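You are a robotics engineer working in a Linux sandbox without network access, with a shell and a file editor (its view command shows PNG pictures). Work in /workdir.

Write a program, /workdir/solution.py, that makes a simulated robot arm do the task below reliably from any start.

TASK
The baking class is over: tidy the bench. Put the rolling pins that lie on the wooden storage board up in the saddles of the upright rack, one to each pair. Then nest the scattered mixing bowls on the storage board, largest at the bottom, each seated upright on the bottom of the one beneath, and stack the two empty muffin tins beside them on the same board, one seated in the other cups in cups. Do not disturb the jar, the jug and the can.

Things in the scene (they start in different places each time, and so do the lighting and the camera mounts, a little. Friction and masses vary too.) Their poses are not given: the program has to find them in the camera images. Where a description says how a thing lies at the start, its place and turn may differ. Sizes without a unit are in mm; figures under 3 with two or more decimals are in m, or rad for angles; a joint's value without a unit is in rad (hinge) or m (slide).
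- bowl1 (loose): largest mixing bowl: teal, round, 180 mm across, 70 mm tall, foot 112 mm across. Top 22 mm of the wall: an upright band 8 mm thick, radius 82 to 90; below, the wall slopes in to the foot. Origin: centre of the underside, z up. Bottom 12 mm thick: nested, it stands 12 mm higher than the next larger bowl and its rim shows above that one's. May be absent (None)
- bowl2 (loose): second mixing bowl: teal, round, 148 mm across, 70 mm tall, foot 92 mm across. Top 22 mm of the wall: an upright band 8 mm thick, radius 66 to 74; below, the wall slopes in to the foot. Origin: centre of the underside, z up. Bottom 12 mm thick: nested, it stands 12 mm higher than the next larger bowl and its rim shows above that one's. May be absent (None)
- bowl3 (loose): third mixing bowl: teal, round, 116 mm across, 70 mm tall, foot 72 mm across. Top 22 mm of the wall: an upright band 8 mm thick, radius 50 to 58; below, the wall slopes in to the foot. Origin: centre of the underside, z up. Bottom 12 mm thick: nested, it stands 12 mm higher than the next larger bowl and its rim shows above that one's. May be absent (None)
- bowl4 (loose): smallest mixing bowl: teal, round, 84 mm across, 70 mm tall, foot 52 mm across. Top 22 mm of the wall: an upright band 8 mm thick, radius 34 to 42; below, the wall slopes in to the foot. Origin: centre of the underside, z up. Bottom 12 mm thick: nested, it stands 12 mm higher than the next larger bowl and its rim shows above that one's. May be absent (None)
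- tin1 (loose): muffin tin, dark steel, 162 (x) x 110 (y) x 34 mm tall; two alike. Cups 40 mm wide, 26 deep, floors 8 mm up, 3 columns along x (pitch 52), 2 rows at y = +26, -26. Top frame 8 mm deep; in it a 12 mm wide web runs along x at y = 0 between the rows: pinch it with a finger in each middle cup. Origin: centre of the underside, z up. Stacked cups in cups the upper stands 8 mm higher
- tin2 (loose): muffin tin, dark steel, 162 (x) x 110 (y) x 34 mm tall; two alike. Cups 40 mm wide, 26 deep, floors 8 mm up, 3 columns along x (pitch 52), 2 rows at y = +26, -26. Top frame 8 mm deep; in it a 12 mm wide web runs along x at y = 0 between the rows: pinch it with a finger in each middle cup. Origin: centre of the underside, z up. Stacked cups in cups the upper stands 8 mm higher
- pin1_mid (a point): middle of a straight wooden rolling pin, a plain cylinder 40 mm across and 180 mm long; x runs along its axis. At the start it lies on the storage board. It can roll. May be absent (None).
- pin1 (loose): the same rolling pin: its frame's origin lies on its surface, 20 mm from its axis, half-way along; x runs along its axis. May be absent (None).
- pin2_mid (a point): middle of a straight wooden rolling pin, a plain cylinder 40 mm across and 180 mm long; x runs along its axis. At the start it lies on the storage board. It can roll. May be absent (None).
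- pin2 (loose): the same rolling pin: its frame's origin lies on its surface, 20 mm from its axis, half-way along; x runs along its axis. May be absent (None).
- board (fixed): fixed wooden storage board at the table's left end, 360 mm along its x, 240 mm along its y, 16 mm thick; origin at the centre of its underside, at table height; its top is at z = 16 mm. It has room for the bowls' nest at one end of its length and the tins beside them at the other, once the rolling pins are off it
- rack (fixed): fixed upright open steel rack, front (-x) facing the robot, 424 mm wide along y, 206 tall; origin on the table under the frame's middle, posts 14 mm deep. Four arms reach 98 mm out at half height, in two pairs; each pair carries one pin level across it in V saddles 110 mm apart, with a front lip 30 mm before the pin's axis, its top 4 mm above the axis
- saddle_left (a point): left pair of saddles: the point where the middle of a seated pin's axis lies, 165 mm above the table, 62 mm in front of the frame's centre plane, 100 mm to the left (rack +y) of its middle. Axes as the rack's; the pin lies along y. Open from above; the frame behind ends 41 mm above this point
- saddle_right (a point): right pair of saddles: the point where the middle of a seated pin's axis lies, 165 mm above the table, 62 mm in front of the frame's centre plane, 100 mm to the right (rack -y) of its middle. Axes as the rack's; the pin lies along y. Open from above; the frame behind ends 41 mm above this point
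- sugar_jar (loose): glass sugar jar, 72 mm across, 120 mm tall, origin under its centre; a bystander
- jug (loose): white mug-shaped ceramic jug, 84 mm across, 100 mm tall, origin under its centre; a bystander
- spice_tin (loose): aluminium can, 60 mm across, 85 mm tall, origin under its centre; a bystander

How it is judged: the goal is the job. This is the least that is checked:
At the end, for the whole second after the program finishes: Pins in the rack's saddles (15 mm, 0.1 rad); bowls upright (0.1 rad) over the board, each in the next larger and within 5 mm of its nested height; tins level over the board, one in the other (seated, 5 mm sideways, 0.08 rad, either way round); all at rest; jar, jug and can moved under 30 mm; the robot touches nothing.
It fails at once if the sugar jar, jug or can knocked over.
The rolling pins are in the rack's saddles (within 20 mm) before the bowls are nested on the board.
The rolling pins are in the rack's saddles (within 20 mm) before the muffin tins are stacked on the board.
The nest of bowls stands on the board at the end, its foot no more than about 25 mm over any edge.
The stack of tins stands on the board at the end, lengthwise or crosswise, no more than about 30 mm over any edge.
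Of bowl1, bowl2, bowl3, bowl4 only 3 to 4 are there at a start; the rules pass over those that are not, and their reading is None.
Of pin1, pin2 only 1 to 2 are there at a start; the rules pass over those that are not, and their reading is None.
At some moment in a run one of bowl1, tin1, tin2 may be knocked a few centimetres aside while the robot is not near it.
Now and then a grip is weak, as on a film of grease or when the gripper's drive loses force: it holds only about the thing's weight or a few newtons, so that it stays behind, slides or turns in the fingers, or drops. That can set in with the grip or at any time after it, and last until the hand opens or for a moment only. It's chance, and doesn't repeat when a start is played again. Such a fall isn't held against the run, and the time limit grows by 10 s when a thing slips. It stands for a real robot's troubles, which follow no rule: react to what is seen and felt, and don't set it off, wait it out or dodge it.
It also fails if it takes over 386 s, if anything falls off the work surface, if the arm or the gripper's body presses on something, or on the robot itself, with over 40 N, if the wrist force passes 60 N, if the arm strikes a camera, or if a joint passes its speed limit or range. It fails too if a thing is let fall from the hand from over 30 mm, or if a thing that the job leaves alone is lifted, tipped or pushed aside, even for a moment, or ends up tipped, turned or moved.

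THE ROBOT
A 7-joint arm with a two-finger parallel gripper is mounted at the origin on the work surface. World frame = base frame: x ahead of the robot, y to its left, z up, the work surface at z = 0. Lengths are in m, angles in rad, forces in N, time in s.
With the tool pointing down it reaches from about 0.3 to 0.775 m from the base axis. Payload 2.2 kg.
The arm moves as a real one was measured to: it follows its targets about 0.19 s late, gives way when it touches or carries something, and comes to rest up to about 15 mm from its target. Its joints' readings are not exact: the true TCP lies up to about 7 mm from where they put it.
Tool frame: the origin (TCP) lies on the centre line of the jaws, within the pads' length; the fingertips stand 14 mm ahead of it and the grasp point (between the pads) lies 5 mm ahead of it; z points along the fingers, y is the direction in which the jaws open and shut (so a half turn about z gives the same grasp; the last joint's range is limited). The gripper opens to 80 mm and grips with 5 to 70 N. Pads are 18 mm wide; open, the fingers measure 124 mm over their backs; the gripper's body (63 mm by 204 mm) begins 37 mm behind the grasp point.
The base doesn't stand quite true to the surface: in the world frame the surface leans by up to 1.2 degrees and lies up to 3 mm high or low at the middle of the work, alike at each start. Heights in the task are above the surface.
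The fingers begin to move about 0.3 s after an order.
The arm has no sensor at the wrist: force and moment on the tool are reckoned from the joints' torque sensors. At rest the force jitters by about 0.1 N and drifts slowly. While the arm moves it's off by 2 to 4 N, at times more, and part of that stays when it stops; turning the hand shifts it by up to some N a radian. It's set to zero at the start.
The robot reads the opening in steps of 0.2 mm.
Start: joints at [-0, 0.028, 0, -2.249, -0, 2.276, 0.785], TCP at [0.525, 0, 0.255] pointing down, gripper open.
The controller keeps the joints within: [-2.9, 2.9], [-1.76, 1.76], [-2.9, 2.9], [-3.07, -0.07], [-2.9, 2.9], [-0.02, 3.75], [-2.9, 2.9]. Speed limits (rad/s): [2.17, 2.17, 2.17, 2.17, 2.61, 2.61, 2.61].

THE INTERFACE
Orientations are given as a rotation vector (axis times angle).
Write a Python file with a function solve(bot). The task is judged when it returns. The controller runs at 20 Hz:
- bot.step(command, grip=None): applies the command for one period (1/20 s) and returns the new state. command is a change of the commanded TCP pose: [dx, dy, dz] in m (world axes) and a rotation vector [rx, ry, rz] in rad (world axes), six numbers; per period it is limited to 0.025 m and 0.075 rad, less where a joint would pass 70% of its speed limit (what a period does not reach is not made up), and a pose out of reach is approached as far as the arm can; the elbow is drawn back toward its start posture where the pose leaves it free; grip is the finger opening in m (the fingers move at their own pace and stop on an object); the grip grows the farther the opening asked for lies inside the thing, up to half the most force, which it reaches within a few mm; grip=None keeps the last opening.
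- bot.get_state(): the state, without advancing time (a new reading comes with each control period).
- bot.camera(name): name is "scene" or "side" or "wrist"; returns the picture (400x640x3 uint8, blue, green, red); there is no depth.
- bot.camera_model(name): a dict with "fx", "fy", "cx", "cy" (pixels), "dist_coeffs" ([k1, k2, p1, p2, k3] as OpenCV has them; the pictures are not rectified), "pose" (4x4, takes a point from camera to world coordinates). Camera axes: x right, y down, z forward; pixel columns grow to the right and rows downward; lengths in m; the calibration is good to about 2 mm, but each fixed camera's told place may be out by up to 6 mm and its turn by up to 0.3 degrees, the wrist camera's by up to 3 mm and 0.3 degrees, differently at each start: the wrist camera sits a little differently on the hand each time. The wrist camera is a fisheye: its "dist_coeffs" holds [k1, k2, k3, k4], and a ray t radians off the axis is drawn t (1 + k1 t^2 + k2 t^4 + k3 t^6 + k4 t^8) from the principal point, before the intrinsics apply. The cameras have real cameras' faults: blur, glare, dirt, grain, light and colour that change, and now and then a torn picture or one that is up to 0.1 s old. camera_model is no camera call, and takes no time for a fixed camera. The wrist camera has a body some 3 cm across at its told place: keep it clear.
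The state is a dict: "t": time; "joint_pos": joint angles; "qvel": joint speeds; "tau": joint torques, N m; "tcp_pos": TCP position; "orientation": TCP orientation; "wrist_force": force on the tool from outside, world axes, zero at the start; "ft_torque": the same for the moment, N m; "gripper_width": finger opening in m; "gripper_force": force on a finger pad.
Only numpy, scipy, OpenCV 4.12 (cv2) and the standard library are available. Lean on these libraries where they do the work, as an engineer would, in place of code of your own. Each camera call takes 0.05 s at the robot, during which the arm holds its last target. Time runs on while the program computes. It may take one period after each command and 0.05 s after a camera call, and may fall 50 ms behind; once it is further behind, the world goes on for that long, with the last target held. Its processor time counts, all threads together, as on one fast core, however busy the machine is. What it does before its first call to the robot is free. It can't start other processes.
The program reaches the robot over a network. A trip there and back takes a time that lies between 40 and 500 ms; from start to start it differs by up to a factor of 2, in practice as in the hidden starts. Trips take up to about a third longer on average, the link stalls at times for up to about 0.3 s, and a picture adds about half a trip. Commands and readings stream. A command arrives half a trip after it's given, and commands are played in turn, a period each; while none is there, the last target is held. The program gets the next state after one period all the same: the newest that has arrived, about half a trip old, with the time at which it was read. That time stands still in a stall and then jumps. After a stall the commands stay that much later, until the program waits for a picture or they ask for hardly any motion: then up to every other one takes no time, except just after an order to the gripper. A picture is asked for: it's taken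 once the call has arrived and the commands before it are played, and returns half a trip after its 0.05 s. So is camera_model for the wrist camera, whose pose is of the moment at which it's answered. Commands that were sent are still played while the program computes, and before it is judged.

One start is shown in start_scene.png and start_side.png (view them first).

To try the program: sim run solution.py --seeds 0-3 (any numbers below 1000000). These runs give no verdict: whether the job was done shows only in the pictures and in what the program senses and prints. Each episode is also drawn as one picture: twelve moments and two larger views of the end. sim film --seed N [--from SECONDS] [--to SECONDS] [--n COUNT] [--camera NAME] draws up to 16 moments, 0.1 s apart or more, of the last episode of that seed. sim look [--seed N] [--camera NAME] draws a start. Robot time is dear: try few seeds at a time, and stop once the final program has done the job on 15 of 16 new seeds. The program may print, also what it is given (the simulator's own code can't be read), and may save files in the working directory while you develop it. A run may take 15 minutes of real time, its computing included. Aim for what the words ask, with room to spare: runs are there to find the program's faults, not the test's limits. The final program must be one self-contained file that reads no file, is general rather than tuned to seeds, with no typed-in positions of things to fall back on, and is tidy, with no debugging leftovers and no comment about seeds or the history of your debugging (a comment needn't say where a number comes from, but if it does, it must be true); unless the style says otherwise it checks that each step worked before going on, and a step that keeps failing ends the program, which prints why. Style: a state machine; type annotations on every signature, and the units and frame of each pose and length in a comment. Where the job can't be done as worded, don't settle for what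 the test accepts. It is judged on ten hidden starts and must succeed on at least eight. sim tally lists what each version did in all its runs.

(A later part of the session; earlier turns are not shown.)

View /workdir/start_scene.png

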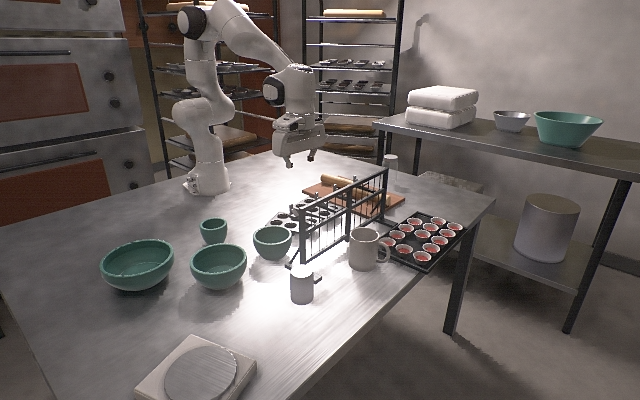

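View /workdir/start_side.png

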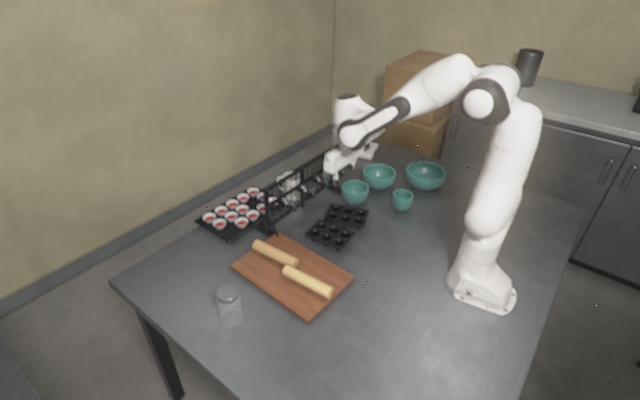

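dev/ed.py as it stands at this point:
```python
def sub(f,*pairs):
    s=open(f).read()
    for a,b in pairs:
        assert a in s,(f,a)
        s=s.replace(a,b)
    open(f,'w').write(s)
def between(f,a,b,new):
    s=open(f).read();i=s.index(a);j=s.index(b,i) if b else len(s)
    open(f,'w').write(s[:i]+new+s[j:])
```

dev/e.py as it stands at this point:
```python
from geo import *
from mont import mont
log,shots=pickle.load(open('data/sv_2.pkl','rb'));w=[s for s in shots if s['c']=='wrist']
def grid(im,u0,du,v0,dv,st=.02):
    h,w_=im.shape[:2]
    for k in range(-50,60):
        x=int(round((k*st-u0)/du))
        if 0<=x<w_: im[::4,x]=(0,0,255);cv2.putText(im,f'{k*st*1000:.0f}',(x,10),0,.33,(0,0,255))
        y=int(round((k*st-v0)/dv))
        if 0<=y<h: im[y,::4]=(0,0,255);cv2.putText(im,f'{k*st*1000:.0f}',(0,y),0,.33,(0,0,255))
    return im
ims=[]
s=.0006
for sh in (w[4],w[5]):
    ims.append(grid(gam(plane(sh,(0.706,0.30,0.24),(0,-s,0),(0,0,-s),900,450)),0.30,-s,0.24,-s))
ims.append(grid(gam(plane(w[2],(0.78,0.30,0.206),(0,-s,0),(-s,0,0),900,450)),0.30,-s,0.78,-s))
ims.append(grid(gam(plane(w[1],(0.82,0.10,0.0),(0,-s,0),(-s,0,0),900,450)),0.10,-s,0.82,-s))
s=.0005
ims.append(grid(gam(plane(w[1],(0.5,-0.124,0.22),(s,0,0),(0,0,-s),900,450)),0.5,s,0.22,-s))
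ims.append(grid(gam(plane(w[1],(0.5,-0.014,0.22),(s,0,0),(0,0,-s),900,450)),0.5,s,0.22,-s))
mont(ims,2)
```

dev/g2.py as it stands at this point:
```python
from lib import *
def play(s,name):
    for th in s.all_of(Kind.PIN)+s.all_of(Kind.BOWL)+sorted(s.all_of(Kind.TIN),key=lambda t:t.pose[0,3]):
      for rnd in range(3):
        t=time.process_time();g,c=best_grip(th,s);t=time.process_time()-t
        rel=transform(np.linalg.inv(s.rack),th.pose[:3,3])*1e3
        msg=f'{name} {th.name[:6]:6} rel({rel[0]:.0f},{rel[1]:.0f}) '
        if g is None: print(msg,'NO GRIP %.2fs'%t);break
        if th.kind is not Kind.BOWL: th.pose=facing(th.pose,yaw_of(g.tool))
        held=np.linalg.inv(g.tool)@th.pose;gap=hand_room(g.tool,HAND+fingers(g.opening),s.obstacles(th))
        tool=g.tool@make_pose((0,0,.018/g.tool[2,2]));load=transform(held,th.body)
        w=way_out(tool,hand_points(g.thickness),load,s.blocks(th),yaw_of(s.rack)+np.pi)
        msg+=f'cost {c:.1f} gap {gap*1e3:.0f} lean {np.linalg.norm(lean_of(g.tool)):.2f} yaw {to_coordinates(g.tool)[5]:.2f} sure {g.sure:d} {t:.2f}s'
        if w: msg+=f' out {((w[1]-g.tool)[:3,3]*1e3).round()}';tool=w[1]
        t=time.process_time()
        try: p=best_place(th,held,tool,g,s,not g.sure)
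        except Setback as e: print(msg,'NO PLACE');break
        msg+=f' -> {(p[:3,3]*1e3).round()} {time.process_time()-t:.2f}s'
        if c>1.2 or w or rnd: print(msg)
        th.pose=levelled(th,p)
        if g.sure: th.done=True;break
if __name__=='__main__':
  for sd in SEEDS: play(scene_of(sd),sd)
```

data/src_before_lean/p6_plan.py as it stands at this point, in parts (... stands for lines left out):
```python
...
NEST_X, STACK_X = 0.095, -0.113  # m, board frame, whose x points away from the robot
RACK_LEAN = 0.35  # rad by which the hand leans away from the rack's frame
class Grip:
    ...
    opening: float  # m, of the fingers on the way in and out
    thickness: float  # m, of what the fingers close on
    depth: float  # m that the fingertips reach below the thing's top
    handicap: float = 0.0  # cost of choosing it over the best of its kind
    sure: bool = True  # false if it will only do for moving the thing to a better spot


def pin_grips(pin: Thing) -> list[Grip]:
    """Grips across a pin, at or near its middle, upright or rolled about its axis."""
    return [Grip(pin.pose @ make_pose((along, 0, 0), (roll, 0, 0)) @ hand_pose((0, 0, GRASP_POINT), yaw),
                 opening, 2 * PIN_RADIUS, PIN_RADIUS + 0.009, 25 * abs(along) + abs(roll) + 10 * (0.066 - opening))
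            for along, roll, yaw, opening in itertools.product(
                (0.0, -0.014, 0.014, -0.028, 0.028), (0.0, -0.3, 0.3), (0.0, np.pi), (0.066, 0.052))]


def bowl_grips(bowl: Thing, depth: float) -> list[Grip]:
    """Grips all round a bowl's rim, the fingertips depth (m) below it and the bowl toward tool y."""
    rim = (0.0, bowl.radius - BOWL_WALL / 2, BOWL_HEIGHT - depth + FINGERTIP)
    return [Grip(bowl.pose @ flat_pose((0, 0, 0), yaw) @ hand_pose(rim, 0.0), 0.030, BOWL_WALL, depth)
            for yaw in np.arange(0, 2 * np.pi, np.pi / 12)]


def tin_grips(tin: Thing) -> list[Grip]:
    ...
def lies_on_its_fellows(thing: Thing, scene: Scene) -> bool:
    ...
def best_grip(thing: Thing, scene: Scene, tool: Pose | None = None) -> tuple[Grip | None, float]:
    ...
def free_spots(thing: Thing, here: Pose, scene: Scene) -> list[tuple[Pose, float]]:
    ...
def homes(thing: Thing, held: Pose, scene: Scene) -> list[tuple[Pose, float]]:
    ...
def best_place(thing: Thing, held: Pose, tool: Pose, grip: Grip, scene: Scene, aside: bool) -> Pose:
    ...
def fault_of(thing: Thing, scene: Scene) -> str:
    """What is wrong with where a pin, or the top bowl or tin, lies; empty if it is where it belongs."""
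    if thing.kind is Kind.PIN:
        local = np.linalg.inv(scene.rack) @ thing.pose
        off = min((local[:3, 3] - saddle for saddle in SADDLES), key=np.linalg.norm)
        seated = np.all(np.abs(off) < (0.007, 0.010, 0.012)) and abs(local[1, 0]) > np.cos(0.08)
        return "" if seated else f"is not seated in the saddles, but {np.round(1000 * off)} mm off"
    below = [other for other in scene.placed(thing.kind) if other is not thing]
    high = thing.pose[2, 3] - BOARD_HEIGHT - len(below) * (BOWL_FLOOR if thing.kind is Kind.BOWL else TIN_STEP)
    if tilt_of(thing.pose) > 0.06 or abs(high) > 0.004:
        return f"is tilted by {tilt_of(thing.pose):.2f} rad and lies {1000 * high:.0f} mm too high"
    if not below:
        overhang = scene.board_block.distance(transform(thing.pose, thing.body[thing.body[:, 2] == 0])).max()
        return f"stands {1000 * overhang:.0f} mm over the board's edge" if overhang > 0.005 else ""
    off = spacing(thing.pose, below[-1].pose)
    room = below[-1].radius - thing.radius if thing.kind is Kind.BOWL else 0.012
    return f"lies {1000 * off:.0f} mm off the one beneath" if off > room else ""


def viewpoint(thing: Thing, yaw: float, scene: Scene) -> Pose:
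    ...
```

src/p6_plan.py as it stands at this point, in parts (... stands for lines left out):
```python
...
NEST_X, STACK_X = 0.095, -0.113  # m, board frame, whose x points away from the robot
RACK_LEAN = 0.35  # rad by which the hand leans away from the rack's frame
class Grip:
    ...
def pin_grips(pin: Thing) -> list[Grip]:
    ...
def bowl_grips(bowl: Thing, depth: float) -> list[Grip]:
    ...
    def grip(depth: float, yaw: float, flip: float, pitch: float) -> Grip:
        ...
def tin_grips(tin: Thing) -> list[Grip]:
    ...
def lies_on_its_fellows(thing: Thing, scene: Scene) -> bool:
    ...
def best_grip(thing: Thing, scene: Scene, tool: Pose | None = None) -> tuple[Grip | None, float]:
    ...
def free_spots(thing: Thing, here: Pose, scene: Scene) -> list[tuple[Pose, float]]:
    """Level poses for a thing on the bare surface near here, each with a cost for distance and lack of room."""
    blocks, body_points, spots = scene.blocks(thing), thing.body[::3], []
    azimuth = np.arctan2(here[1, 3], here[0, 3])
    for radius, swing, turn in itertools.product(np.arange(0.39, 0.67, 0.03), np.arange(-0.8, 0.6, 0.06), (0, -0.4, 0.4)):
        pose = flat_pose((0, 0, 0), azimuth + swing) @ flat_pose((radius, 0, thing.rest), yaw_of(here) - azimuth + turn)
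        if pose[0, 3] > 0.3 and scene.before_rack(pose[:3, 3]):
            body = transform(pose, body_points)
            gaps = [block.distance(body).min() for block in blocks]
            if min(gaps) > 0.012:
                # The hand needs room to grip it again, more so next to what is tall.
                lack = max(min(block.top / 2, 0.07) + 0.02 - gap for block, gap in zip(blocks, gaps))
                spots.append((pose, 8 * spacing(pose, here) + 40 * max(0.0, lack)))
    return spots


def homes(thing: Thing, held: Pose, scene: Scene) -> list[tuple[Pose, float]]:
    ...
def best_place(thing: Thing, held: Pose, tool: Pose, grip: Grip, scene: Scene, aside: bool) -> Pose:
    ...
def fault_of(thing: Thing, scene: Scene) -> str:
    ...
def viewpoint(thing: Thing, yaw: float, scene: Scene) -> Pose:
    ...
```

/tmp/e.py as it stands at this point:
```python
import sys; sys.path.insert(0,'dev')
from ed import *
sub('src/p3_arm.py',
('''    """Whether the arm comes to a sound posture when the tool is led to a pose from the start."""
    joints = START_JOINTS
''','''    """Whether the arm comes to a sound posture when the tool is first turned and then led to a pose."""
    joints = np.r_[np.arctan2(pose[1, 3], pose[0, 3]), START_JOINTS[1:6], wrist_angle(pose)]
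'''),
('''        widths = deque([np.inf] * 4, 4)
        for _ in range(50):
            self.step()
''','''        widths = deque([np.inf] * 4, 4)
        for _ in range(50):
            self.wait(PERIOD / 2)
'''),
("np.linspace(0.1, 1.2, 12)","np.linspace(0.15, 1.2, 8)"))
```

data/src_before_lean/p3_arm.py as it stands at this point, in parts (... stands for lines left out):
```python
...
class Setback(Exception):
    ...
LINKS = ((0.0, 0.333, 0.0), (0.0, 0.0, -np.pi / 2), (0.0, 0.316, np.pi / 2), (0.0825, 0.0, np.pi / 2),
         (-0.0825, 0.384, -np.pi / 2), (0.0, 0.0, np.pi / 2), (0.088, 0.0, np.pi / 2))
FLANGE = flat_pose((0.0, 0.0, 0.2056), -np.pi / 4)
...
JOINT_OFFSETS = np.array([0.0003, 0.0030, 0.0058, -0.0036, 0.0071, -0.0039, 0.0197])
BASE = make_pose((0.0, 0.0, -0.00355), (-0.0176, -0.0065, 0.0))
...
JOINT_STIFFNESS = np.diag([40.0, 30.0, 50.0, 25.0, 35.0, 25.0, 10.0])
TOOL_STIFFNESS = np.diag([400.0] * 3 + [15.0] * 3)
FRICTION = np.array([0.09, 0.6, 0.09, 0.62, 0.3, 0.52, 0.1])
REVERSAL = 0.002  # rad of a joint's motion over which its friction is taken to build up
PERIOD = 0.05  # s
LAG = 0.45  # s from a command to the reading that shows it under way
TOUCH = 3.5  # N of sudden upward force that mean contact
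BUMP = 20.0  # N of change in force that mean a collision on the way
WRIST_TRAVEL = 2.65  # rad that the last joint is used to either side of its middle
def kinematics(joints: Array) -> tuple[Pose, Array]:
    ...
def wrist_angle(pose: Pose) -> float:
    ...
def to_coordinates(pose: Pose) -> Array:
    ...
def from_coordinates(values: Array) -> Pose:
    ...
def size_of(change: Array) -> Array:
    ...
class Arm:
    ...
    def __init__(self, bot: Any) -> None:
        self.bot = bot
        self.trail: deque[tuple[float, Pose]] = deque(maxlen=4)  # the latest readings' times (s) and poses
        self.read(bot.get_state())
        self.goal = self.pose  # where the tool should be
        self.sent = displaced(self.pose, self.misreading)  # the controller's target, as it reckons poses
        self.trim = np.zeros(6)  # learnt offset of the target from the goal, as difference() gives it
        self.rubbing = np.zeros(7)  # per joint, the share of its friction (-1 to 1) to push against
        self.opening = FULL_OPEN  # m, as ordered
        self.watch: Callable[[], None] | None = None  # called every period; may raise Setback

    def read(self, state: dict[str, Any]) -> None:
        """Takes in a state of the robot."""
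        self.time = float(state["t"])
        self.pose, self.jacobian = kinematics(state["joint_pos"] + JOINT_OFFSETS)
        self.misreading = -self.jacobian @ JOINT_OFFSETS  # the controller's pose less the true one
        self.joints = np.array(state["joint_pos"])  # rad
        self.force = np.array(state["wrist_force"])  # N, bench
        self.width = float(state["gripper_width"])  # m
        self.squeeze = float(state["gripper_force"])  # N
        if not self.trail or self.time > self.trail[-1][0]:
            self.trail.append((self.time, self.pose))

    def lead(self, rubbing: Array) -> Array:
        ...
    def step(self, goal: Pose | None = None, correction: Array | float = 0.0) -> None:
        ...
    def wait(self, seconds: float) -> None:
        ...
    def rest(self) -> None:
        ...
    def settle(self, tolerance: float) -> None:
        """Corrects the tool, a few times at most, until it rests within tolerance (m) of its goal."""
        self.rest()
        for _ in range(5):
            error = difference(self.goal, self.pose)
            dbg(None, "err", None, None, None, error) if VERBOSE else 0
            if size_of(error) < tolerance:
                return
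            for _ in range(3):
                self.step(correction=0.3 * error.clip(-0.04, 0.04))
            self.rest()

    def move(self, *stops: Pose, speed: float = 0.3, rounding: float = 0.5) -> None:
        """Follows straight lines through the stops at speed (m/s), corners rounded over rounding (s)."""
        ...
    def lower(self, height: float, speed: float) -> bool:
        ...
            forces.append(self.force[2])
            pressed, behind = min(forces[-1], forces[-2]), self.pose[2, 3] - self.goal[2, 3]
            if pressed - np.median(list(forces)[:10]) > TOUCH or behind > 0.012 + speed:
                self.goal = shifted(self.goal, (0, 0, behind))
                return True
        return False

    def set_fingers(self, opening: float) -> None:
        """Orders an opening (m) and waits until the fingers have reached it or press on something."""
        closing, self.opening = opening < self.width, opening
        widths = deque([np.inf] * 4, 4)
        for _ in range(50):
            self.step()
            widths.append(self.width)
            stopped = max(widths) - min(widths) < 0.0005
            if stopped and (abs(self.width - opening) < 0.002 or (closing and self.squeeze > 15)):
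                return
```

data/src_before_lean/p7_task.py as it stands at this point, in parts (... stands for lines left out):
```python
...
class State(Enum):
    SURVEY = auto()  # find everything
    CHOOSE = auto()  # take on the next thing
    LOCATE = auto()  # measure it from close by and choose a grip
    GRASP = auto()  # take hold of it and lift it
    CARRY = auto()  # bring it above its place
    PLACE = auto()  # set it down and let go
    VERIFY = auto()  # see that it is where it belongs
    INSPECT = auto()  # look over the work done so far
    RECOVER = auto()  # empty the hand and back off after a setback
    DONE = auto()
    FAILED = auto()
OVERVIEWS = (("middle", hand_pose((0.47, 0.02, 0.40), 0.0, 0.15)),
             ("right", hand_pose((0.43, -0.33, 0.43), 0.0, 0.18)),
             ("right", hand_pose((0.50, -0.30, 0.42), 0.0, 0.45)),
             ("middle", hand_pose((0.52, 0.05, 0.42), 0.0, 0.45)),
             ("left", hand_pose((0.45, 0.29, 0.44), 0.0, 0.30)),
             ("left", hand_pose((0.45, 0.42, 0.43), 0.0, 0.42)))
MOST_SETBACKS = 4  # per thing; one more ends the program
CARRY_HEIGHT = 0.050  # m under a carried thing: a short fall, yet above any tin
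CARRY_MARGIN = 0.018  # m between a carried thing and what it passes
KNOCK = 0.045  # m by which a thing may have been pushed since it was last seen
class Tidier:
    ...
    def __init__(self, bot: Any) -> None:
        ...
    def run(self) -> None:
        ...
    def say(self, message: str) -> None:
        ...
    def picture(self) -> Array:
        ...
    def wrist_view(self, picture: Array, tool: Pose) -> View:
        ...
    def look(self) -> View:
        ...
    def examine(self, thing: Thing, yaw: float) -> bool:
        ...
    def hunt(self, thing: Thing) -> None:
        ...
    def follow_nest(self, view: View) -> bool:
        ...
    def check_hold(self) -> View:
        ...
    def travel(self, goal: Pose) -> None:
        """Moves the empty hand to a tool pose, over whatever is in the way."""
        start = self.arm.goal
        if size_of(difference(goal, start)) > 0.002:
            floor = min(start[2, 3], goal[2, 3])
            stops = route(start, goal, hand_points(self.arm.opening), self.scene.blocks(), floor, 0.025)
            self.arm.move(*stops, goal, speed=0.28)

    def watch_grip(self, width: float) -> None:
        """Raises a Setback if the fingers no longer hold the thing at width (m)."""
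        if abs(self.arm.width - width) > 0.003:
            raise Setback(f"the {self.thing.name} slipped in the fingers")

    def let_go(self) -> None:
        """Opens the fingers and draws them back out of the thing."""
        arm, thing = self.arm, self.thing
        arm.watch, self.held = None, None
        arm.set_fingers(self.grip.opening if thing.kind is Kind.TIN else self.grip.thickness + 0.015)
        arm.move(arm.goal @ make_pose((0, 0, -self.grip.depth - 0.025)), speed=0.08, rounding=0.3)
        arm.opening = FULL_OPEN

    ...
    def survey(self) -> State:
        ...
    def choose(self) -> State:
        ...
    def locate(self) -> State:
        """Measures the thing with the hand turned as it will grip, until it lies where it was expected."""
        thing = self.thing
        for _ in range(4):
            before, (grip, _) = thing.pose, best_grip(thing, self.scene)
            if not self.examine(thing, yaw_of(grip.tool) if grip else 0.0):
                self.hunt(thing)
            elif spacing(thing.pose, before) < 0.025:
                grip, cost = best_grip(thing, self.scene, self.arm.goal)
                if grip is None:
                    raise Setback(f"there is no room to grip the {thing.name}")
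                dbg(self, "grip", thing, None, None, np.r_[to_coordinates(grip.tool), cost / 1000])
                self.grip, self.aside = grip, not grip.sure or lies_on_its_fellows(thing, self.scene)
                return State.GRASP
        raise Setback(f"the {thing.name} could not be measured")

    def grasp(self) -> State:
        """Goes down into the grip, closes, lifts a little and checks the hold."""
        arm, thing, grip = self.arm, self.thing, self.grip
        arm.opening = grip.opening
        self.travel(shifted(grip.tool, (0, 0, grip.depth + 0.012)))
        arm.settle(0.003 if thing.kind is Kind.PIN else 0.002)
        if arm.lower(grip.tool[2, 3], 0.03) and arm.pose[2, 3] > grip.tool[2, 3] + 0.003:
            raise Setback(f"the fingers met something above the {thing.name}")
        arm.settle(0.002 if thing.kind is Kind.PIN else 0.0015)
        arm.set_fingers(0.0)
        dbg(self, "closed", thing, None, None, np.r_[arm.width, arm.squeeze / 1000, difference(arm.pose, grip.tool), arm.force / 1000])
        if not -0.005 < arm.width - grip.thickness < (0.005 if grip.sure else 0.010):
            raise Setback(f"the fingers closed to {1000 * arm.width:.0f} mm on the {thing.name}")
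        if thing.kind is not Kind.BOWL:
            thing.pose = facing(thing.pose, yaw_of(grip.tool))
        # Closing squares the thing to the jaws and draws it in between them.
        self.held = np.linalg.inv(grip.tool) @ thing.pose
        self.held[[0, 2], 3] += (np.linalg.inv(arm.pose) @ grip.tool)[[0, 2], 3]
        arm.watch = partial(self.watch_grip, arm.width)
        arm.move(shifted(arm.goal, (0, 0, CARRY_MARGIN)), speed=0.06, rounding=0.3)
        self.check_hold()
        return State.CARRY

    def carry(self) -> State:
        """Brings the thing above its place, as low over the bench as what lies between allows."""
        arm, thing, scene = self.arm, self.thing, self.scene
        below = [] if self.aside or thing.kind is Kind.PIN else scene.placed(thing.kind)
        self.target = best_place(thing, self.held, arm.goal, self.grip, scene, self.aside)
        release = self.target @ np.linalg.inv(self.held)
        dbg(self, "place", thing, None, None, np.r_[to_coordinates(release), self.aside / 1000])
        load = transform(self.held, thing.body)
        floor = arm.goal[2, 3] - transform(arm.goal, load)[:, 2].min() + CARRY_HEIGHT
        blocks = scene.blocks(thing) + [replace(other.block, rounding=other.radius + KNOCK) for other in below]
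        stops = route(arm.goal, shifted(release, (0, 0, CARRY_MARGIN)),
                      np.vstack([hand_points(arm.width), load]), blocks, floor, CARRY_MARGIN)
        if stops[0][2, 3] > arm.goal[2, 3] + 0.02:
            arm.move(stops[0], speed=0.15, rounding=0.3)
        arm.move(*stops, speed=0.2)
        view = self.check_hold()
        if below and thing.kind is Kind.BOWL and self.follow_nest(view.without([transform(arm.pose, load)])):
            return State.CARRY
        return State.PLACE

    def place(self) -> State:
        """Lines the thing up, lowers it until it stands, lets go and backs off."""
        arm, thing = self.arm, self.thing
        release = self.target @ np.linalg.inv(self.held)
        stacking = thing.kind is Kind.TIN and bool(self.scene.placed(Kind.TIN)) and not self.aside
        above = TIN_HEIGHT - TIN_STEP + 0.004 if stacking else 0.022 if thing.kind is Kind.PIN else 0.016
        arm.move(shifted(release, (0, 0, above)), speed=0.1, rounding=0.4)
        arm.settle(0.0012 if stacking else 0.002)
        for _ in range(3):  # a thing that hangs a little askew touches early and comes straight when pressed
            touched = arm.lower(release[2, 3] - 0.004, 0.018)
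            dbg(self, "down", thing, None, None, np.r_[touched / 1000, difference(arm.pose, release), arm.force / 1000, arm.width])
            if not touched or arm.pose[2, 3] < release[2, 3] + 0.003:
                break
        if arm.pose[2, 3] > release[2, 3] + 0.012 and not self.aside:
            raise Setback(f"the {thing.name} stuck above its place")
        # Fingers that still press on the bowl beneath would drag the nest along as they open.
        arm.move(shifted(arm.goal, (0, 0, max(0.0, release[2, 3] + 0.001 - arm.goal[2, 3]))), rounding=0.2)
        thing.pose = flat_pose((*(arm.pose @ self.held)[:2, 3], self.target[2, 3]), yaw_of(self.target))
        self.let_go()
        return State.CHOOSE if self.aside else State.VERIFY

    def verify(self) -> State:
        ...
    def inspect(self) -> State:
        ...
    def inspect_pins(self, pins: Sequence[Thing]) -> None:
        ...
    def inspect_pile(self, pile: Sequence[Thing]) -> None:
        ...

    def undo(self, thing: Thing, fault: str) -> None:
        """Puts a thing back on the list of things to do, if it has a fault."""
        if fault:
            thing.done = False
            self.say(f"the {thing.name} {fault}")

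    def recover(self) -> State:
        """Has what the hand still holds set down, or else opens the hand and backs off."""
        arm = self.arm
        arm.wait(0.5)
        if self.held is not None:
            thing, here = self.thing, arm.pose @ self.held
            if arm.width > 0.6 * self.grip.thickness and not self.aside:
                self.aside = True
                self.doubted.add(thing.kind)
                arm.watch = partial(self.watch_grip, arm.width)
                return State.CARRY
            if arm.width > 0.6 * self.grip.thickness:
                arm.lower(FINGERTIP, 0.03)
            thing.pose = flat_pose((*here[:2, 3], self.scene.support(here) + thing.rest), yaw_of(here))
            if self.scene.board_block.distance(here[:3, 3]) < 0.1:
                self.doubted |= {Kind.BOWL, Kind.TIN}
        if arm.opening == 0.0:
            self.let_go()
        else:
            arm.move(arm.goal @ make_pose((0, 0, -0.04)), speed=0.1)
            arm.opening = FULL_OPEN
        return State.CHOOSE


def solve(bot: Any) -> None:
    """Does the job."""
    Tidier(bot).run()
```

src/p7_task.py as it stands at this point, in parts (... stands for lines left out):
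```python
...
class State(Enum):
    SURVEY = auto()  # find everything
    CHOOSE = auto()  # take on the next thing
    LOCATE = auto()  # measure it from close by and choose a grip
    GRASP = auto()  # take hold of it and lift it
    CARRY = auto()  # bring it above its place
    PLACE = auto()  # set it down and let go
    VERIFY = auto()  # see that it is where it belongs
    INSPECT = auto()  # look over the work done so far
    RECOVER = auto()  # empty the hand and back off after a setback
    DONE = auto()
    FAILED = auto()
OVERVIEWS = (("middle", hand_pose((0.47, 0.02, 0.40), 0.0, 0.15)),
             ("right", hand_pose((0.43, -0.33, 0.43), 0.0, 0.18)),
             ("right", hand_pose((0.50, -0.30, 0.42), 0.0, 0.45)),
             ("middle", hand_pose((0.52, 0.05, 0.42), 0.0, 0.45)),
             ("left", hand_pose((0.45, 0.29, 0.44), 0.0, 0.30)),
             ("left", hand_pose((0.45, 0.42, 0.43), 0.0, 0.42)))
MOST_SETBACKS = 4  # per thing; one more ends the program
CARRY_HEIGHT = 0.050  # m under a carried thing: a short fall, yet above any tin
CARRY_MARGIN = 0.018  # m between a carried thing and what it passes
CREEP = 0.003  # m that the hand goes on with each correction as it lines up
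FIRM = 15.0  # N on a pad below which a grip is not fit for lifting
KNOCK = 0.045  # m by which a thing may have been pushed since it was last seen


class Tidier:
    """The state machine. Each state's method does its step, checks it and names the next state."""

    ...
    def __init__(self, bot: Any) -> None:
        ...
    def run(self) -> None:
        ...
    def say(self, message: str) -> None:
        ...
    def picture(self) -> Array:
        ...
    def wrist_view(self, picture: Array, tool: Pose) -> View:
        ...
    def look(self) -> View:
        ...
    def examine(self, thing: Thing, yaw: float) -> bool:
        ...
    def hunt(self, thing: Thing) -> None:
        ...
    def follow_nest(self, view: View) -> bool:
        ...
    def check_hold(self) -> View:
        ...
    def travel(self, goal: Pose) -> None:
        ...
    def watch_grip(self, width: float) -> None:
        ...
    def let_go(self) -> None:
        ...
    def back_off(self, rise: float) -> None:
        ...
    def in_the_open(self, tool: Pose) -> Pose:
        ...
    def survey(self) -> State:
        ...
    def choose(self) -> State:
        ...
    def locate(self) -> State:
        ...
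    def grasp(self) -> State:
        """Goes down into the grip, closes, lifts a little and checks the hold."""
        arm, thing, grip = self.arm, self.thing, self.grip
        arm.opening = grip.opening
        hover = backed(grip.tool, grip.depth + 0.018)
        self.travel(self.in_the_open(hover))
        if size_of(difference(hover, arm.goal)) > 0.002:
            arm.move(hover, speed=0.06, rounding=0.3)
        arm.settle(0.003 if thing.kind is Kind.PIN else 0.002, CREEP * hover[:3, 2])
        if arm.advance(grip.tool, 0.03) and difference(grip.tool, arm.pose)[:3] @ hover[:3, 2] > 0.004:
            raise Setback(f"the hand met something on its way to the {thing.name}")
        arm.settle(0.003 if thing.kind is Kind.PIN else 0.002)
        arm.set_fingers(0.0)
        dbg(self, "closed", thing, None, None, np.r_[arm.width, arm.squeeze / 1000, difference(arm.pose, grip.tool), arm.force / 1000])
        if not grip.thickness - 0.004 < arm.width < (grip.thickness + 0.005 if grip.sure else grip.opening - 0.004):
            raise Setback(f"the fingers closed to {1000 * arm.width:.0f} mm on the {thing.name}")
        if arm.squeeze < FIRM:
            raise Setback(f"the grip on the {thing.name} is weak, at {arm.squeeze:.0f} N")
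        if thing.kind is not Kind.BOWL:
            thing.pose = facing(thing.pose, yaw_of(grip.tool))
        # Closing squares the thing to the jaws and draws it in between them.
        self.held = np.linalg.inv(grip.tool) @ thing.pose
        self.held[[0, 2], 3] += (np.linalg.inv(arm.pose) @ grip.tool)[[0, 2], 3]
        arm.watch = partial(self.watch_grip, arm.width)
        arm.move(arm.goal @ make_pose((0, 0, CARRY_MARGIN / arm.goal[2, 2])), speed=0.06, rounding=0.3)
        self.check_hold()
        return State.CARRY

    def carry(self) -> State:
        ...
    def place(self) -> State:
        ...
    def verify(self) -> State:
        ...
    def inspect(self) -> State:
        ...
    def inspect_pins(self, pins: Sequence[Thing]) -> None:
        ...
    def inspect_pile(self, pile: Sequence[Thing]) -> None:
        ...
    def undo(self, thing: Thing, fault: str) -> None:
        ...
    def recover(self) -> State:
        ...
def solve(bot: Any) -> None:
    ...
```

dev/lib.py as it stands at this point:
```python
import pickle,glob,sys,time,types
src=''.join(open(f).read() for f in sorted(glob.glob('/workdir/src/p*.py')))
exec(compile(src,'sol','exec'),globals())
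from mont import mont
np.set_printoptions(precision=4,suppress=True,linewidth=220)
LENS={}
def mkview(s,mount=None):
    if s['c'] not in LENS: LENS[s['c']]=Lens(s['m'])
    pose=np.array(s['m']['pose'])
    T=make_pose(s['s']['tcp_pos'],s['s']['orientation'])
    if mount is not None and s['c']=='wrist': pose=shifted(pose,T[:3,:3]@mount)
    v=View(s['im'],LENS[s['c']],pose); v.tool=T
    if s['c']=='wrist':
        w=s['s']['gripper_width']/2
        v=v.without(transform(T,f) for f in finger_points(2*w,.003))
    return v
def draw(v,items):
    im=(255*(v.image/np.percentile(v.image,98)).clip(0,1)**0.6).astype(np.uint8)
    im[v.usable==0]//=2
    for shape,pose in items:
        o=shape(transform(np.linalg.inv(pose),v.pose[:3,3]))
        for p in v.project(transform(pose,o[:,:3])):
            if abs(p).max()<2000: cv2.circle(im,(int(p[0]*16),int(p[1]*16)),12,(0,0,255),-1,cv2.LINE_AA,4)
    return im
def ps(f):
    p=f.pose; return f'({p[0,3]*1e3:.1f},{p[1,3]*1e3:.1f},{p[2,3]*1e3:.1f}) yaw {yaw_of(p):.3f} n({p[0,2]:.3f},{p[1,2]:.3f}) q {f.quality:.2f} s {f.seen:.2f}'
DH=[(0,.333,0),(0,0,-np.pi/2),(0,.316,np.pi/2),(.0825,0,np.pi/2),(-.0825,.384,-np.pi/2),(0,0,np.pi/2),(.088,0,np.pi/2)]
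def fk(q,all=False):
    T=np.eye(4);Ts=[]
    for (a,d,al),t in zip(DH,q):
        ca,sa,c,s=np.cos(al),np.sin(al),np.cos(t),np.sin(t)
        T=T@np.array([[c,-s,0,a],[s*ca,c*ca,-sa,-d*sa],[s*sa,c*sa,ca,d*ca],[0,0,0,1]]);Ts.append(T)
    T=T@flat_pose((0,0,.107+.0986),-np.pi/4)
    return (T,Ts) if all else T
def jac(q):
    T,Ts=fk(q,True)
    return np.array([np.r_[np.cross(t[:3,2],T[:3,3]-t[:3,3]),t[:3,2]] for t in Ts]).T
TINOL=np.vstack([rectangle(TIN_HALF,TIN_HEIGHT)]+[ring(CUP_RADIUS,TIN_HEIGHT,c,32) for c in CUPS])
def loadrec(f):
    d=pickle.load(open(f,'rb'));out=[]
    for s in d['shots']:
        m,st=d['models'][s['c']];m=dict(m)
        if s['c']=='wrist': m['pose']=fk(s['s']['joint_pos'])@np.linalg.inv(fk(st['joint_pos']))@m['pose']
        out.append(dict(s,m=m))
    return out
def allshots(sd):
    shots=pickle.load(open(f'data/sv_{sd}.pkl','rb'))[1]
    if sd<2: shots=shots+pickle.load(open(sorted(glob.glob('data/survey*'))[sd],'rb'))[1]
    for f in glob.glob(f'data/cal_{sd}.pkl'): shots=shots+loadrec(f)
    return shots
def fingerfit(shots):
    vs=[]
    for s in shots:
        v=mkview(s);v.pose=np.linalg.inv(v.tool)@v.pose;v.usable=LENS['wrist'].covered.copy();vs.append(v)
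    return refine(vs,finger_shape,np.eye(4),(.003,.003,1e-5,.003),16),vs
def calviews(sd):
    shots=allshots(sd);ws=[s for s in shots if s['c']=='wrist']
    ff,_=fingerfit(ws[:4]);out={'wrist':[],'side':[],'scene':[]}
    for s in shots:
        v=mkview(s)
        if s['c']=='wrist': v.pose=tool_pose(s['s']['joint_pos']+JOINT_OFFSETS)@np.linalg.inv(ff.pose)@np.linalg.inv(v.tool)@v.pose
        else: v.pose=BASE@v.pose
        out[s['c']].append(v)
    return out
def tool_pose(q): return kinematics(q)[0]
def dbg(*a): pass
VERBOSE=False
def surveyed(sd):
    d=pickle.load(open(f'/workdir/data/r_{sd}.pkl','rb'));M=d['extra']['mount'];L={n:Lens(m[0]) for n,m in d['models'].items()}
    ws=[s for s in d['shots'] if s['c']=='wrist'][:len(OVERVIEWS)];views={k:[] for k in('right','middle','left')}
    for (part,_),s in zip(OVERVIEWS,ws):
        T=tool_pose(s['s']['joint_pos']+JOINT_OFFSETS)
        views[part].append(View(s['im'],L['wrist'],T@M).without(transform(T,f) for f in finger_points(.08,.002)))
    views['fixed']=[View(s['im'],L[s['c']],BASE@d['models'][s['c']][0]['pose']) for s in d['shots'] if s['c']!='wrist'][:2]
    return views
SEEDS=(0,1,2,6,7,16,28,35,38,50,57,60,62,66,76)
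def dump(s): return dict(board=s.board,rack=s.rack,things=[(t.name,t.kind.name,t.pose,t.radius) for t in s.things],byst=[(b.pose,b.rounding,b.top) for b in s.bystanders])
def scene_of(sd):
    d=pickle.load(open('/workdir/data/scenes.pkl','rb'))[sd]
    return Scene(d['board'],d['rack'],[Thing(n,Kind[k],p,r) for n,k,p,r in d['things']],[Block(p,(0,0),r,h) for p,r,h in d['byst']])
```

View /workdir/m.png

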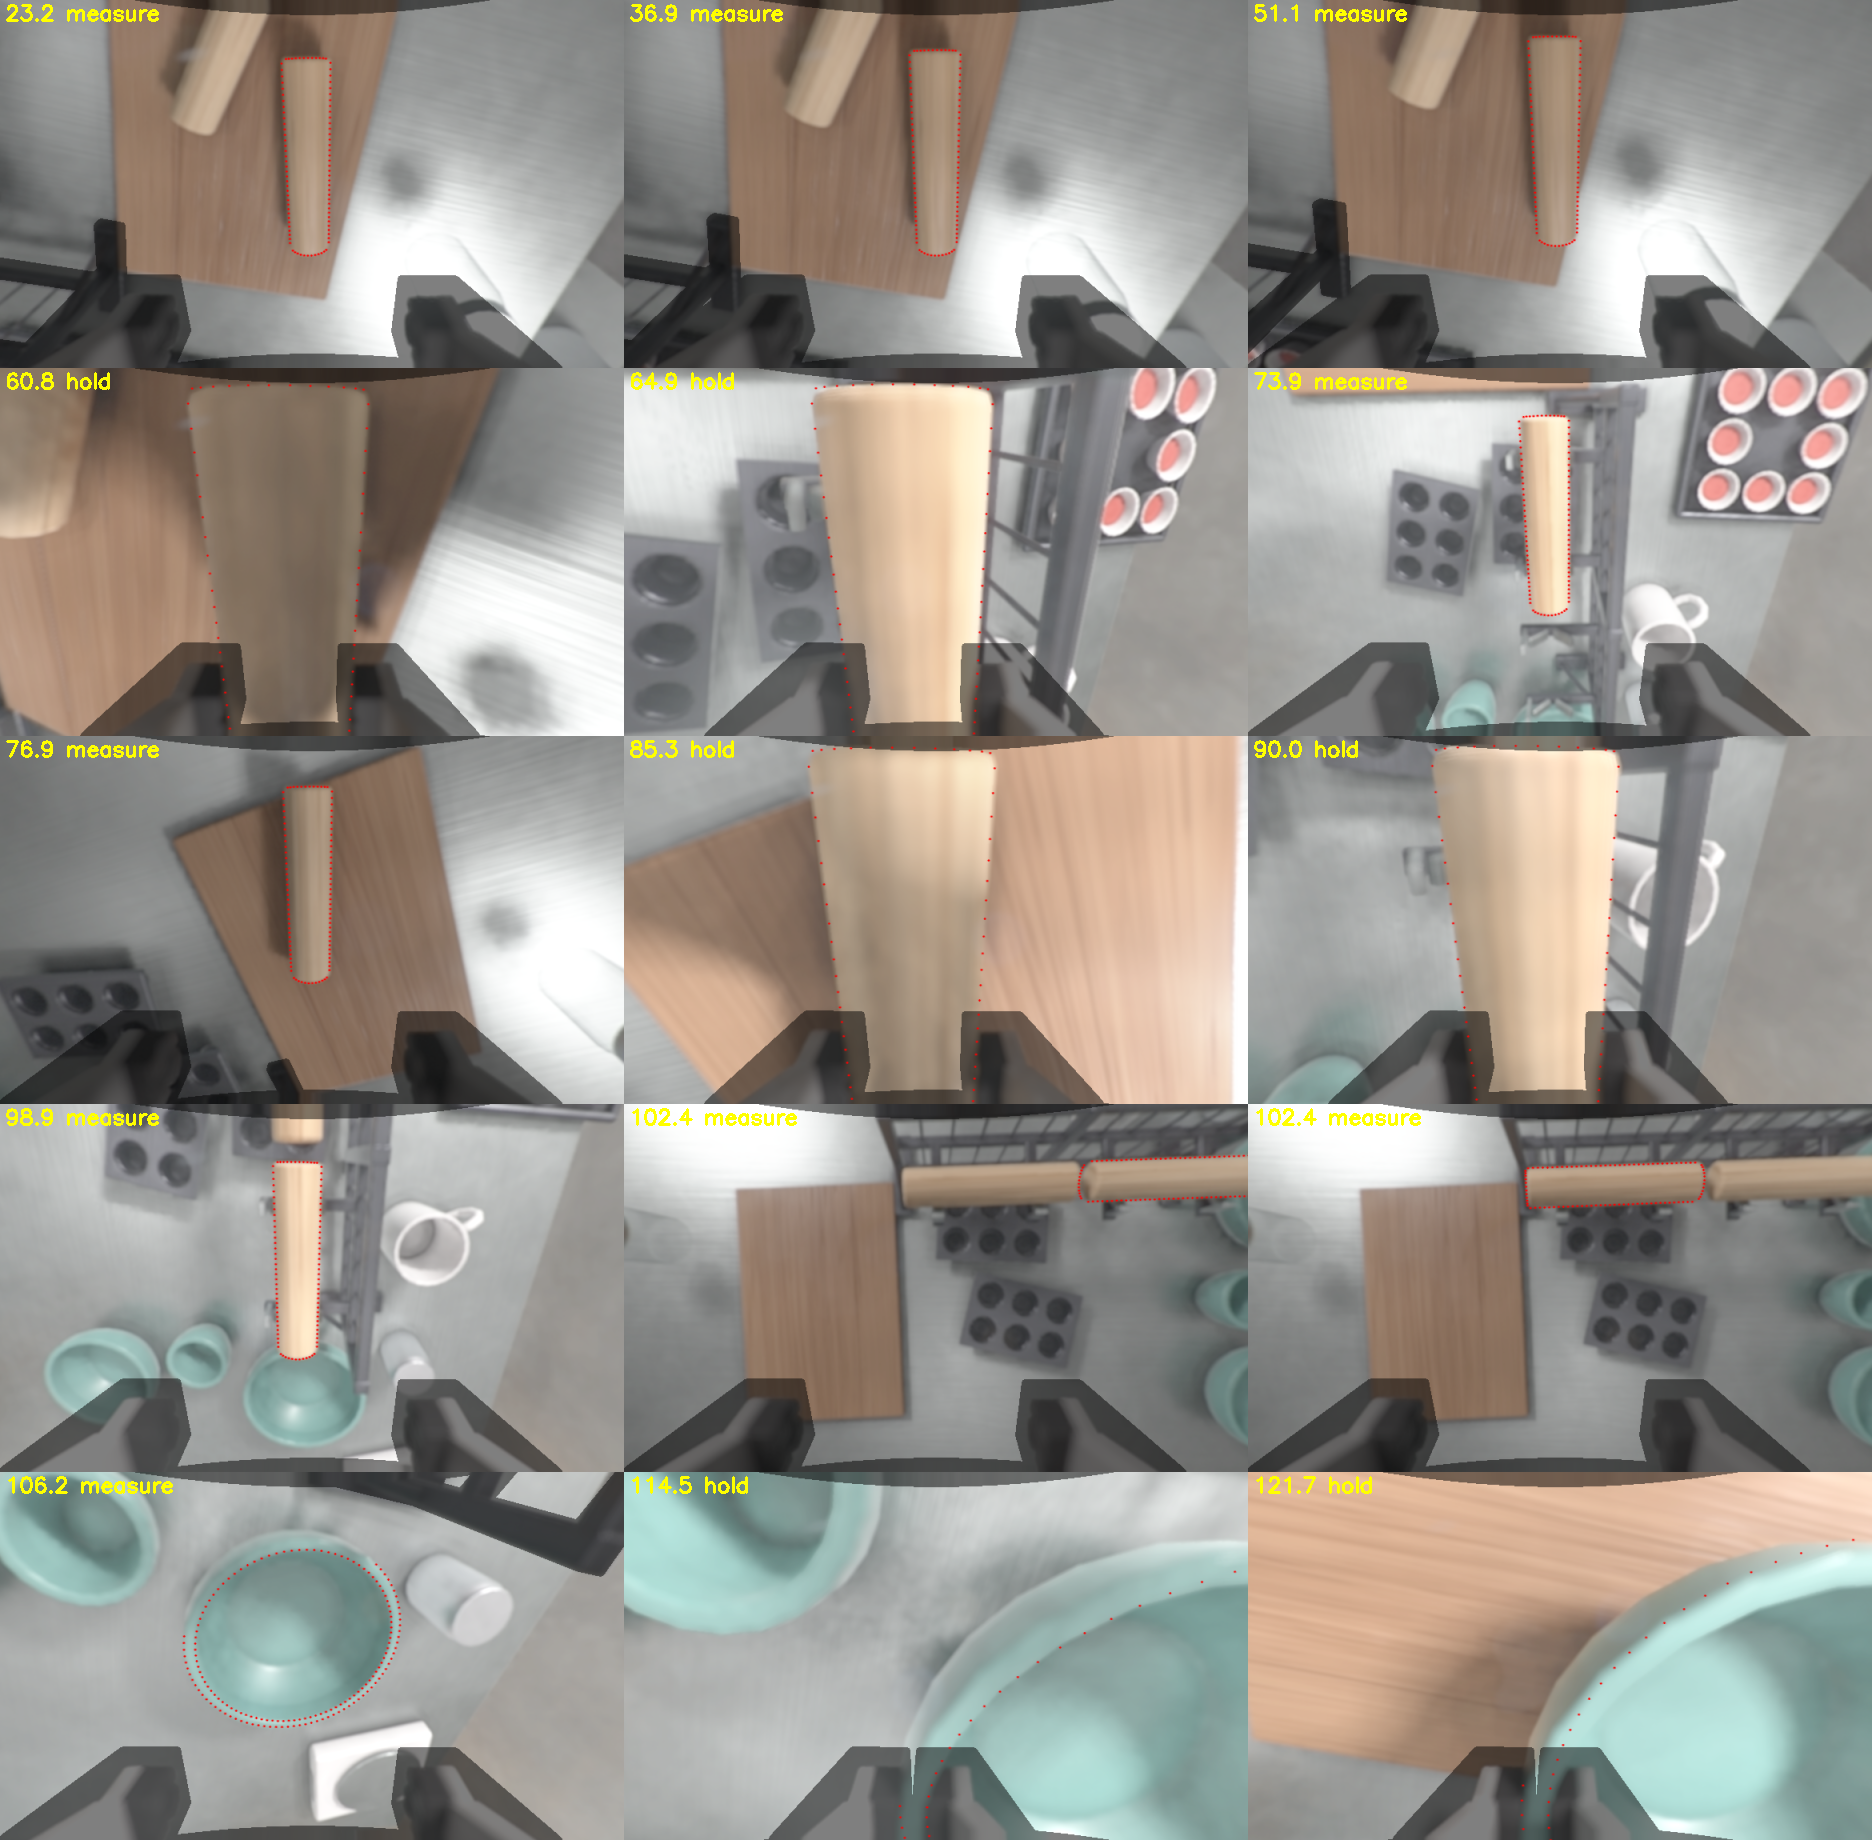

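```bash
cd /workdir && export OMP_NUM_THREADS=1 OPENBLAS_NUM_THREADS=1; cat > /tmp/e.py <<'E'
import sys; sys.path.insert(0,'dev')
from ed import *
between('src/p6_plan.py','def pin_grips','def bowl_grips','''def pin_grips(pin: Thing) -> list[Grip]:
    """Grips across a pin, at or near its middle: upright, or rolled about its axis and so shallower."""
    styles = ((0.0, 0.066, GRASP_POINT, 0.0), (0.0, 0.052, GRASP_POINT, 0.2),  # roll (rad), opening, height (m), cost
              (-0.22, 0.052, 0.009, 1.2), (0.22, 0.052, 0.009, 1.2))
    return [Grip(pin.pose @ make_pose((along, 0, 0), (roll, 0, 0)) @ hand_pose((0, 0, height), yaw),
                 opening, 2 * PIN_RADIUS, PIN_RADIUS + FINGERTIP - height, cost + 25 * abs(along))
            for along, (roll, opening, height, cost), yaw in itertools.product(
                (0.0, -0.014, 0.014, -0.028, 0.028), styles, (0.0, np.pi))]


''')
sub('src/p6_plan.py',
("8 * spacing(pose, here) + 40","5 * spacing(pose, here) + 80"),
('''    high = thing.pose[2, 3] - BOARD_HEIGHT - len(below) * (BOWL_FLOOR if thing.kind is Kind.BOWL else TIN_STEP)
    if tilt_of(thing.pose) > 0.06 or abs(high) > 0.004:
''','''    step = BOWL_FLOOR if thing.kind is Kind.BOWL else TIN_STEP
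    high = thing.pose[2, 3] - (below[-1].pose[2, 3] + step if below else BOARD_HEIGHT)
    if tilt_of(thing.pose) > 0.075 or abs(high) > 0.0045:
'''))
between('src/p3_arm.py','    def set_fingers',None,'''    def set_fingers(self, opening: float) -> None:
        """Orders an opening (m) and waits until the fingers have reached it or have closed on something."""
        self.opening, before, until = opening, self.width, self.time + 2.5
        widths = deque([np.inf] * 4, 4)
        while self.time < until:
            self.wait(PERIOD / 2)
            widths.append(self.width)
            closed = self.width < before - 0.002 and self.squeeze > 1.0
            if max(widths) - min(widths) < 0.0005 and (closed or abs(self.width - opening) < 0.002):
                return


''')
sub('src/p3_arm.py',
('''        self.rest()
        for _ in range(4):
            error = difference(self.goal, self.pose)
''','''        self.rest()
        free = self.force
        for _ in range(4):
            error = difference(self.goal, self.pose)
'''),
("            if size_of(error) < tolerance:\n","            if size_of(error) < tolerance or np.linalg.norm(self.force - free) > 2 * TOUCH:\n"))
between('src/p7_task.py','    def watch_grip','    def let_go','''    def watch_grip(self, width: float, wary: bool) -> None:
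        """Raises a Setback if the thing, gripped at width (m), slips, or already if the grip weakens when wary."""
        arm, name = self.arm, self.thing.name
        if arm.width < 0.6 * self.grip.thickness or (abs(arm.width - width) > 0.003 and not self.aside):
            raise Setback(f"the {name} slipped in the fingers")
        if wary and max(arm.squeezes) < FIRM:
            raise Setback(f"the grip on the {name} is weak, at {arm.squeeze:.0f} N")

''')
sub('src/p3_arm.py',
('''            self.trail.append((self.time, self.pose))
''','''            self.trail.append((self.time, self.pose))
            self.squeezes.append(self.squeeze)
'''),
('''        self.read(bot.get_state())
        self.goal''','''        self.squeezes: deque[float] = deque(maxlen=3)  # the latest forces (N) on a pad
        self.read(bot.get_state())
        self.goal'''))
sub('src/p7_task.py',
("FIRM = 15.0","FIRM = 24.0"),
('''        if arm.squeeze < FIRM:
            raise Setback(f"the grip on the {thing.name} is weak, at {arm.squeeze:.0f} N")
''',''),
('''        arm.watch = partial(self.watch_grip, arm.width)
        arm.move(arm.goal @''','''        arm.watch = partial(self.watch_grip, arm.width, True)
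        arm.move(arm.goal @'''),
('''        load = transform(self.held, thing.body)
        for stop''','''        # Only a bowl swings down in a weak grip, and the camera sees too little of it to tell how far.
        arm.watch = partial(self.watch_grip, arm.width, thing.kind is Kind.BOWL and not self.aside)
        load = transform(self.held, thing.body)
        for stop'''),
('''        release = self.target @ np.linalg.inv(self.held)
        stacking''','''        arm.watch = partial(self.watch_grip, arm.width, False)
        release = self.target @ np.linalg.inv(self.held)
        stacking'''),
('''                self.grip, self.aside = grip, not''','''                self.grip, self.target = grip, thing.pose
                self.aside = not'''))
between('src/p7_task.py','    def recover','def solve','''    def recover(self) -> State:
        """Sets down what the hand still holds, or else opens the hand and backs off."""
        arm = self.arm
        arm.wait(0.5)
        arm.trim = np.zeros(6)
        if self.held is None:
            if arm.opening == 0.0:
                self.let_go()
            else:
                self.back_off(0.04)
            return State.CHOOSE
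        thing, here = self.thing, arm.pose @ self.held
        if arm.width > 0.6 * self.grip.thickness:
            just_lifted = np.linalg.norm((arm.goal - self.grip.tool)[:3, 3]) < 2 * CARRY_MARGIN
            if not just_lifted and not self.aside:
                self.aside = True
                self.doubted.add(thing.kind)
                return State.CARRY
            arm.advance(self.grip.tool if just_lifted else shifted(arm.goal, (0, 0, thing.rest - here[2, 3])), 0.03)
        elif not self.aside and spacing(here, self.target) < 0.015 < spacing(thing.pose, self.target):
            thing.pose = self.target  # it may well have dropped into its place
            self.let_go()
            return State.VERIFY
        thing.pose = flat_pose((*here[:2, 3], self.scene.support(here) + thing.rest), yaw_of(here))
        if self.scene.board_block.distance(here[:3, 3]) < 0.1:
            self.doubted |= {Kind.BOWL, Kind.TIN}
        self.let_go()
        return State.CHOOSE


''')
E
python3 /tmp/e.py; python3 dev/g2.py | grep -v "cost 0.[01]" | tail -7; cd dev;  python3 - <<'E'
from lib import *
for sd in SEEDS:
    d=pickle.load(open(f'/workdir/data/r_{sd}.pkl','rb'));L=d['log'];t=np.array([s['t'] for _,_,s in L]);P=np.array([s['tcp_pos'] for _,_,s in L[:230]]);G=np.array([g[0][:3,3] for g,_,_ in L[:230]])
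    t=t[:230];e=[np.abs(np.array([np.interp(t-l,t,G[:,k]) for k in range(2)]).T-P[:,:2]).mean() for l in np.arange(0,1,.01)]
    sq=np.array([s['gripper_force'] for _,o,s in L if o==0 and s['gripper_width']>.006]);sq=sq[sq>18]
    print(sd,'lag %.2f'%(np.argmin(e)*.01),np.percentile(sq,(0.3,2,50)).round() if len(sq) else '')
E
```

```text
38 tin    rel(-173,48) cost 3.1 gap 43 lean 0.00 yaw 2.93 sure 0 0.10s -> [447.  56.   0.] 0.44s
50 tin    rel(-108,-70) cost 4.3 gap 21 lean 0.25 yaw 3.04 sure 0 0.11s out [-72.  -0.  48.] -> [417. -46.   0.] 0.47s
57 84 mm  rel(-114,-169) cost 4.6 gap 21 lean 0.55 yaw 0.00 sure 0 0.74s out [-46.  -0.  43.] -> [ 541. -259.    0.] 0.56s
60 84 mm  rel(-94,-149) cost 6.0 gap 12 lean 0.70 yaw 0.00 sure 0 0.83s out [-66.  -0.  43.] -> [ 542. -258.    0.] 0.45s
62 tin    rel(-135,86) cost 9.1 gap 5 lean 0.25 yaw 0.92 sure 0 0.17s out [-57. -11.  48.] -> [ 457. -227.    0.] 2.09s
66 tin    rel(-163,96) cost 3.2 gap 48 lean 0.00 yaw 3.32 sure 0 0.08s out [-20.   0.  48.] -> [467. 110.   0.] 0.48s
76 tin    rel(-102,22) cost 4.5 gap 32 lean 0.45 yaw 3.12 sure 0 0.30s out [-73.  -2.  48.] -> [ 393. -218.    0.] 1.35s
0 lag 0.36 [34. 34. 35.]
1 lag 0.40 [27. 27. 35.]
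2 lag 0.40 [33. 33. 35.]
6 lag 0.40 [28. 34. 35.]
7 lag 0.41 [33. 33. 35.]
16 lag 0.39 
28 lag 0.39 
35 lag 0.39 
38 lag 0.43 [33. 33. 35.]
50 lag 0.36 
57 lag 0.42 
60 lag 0.36 
62 lag 0.38 
66 lag 0.40 
76 lag 0.39 [33. 33. 35.]
```

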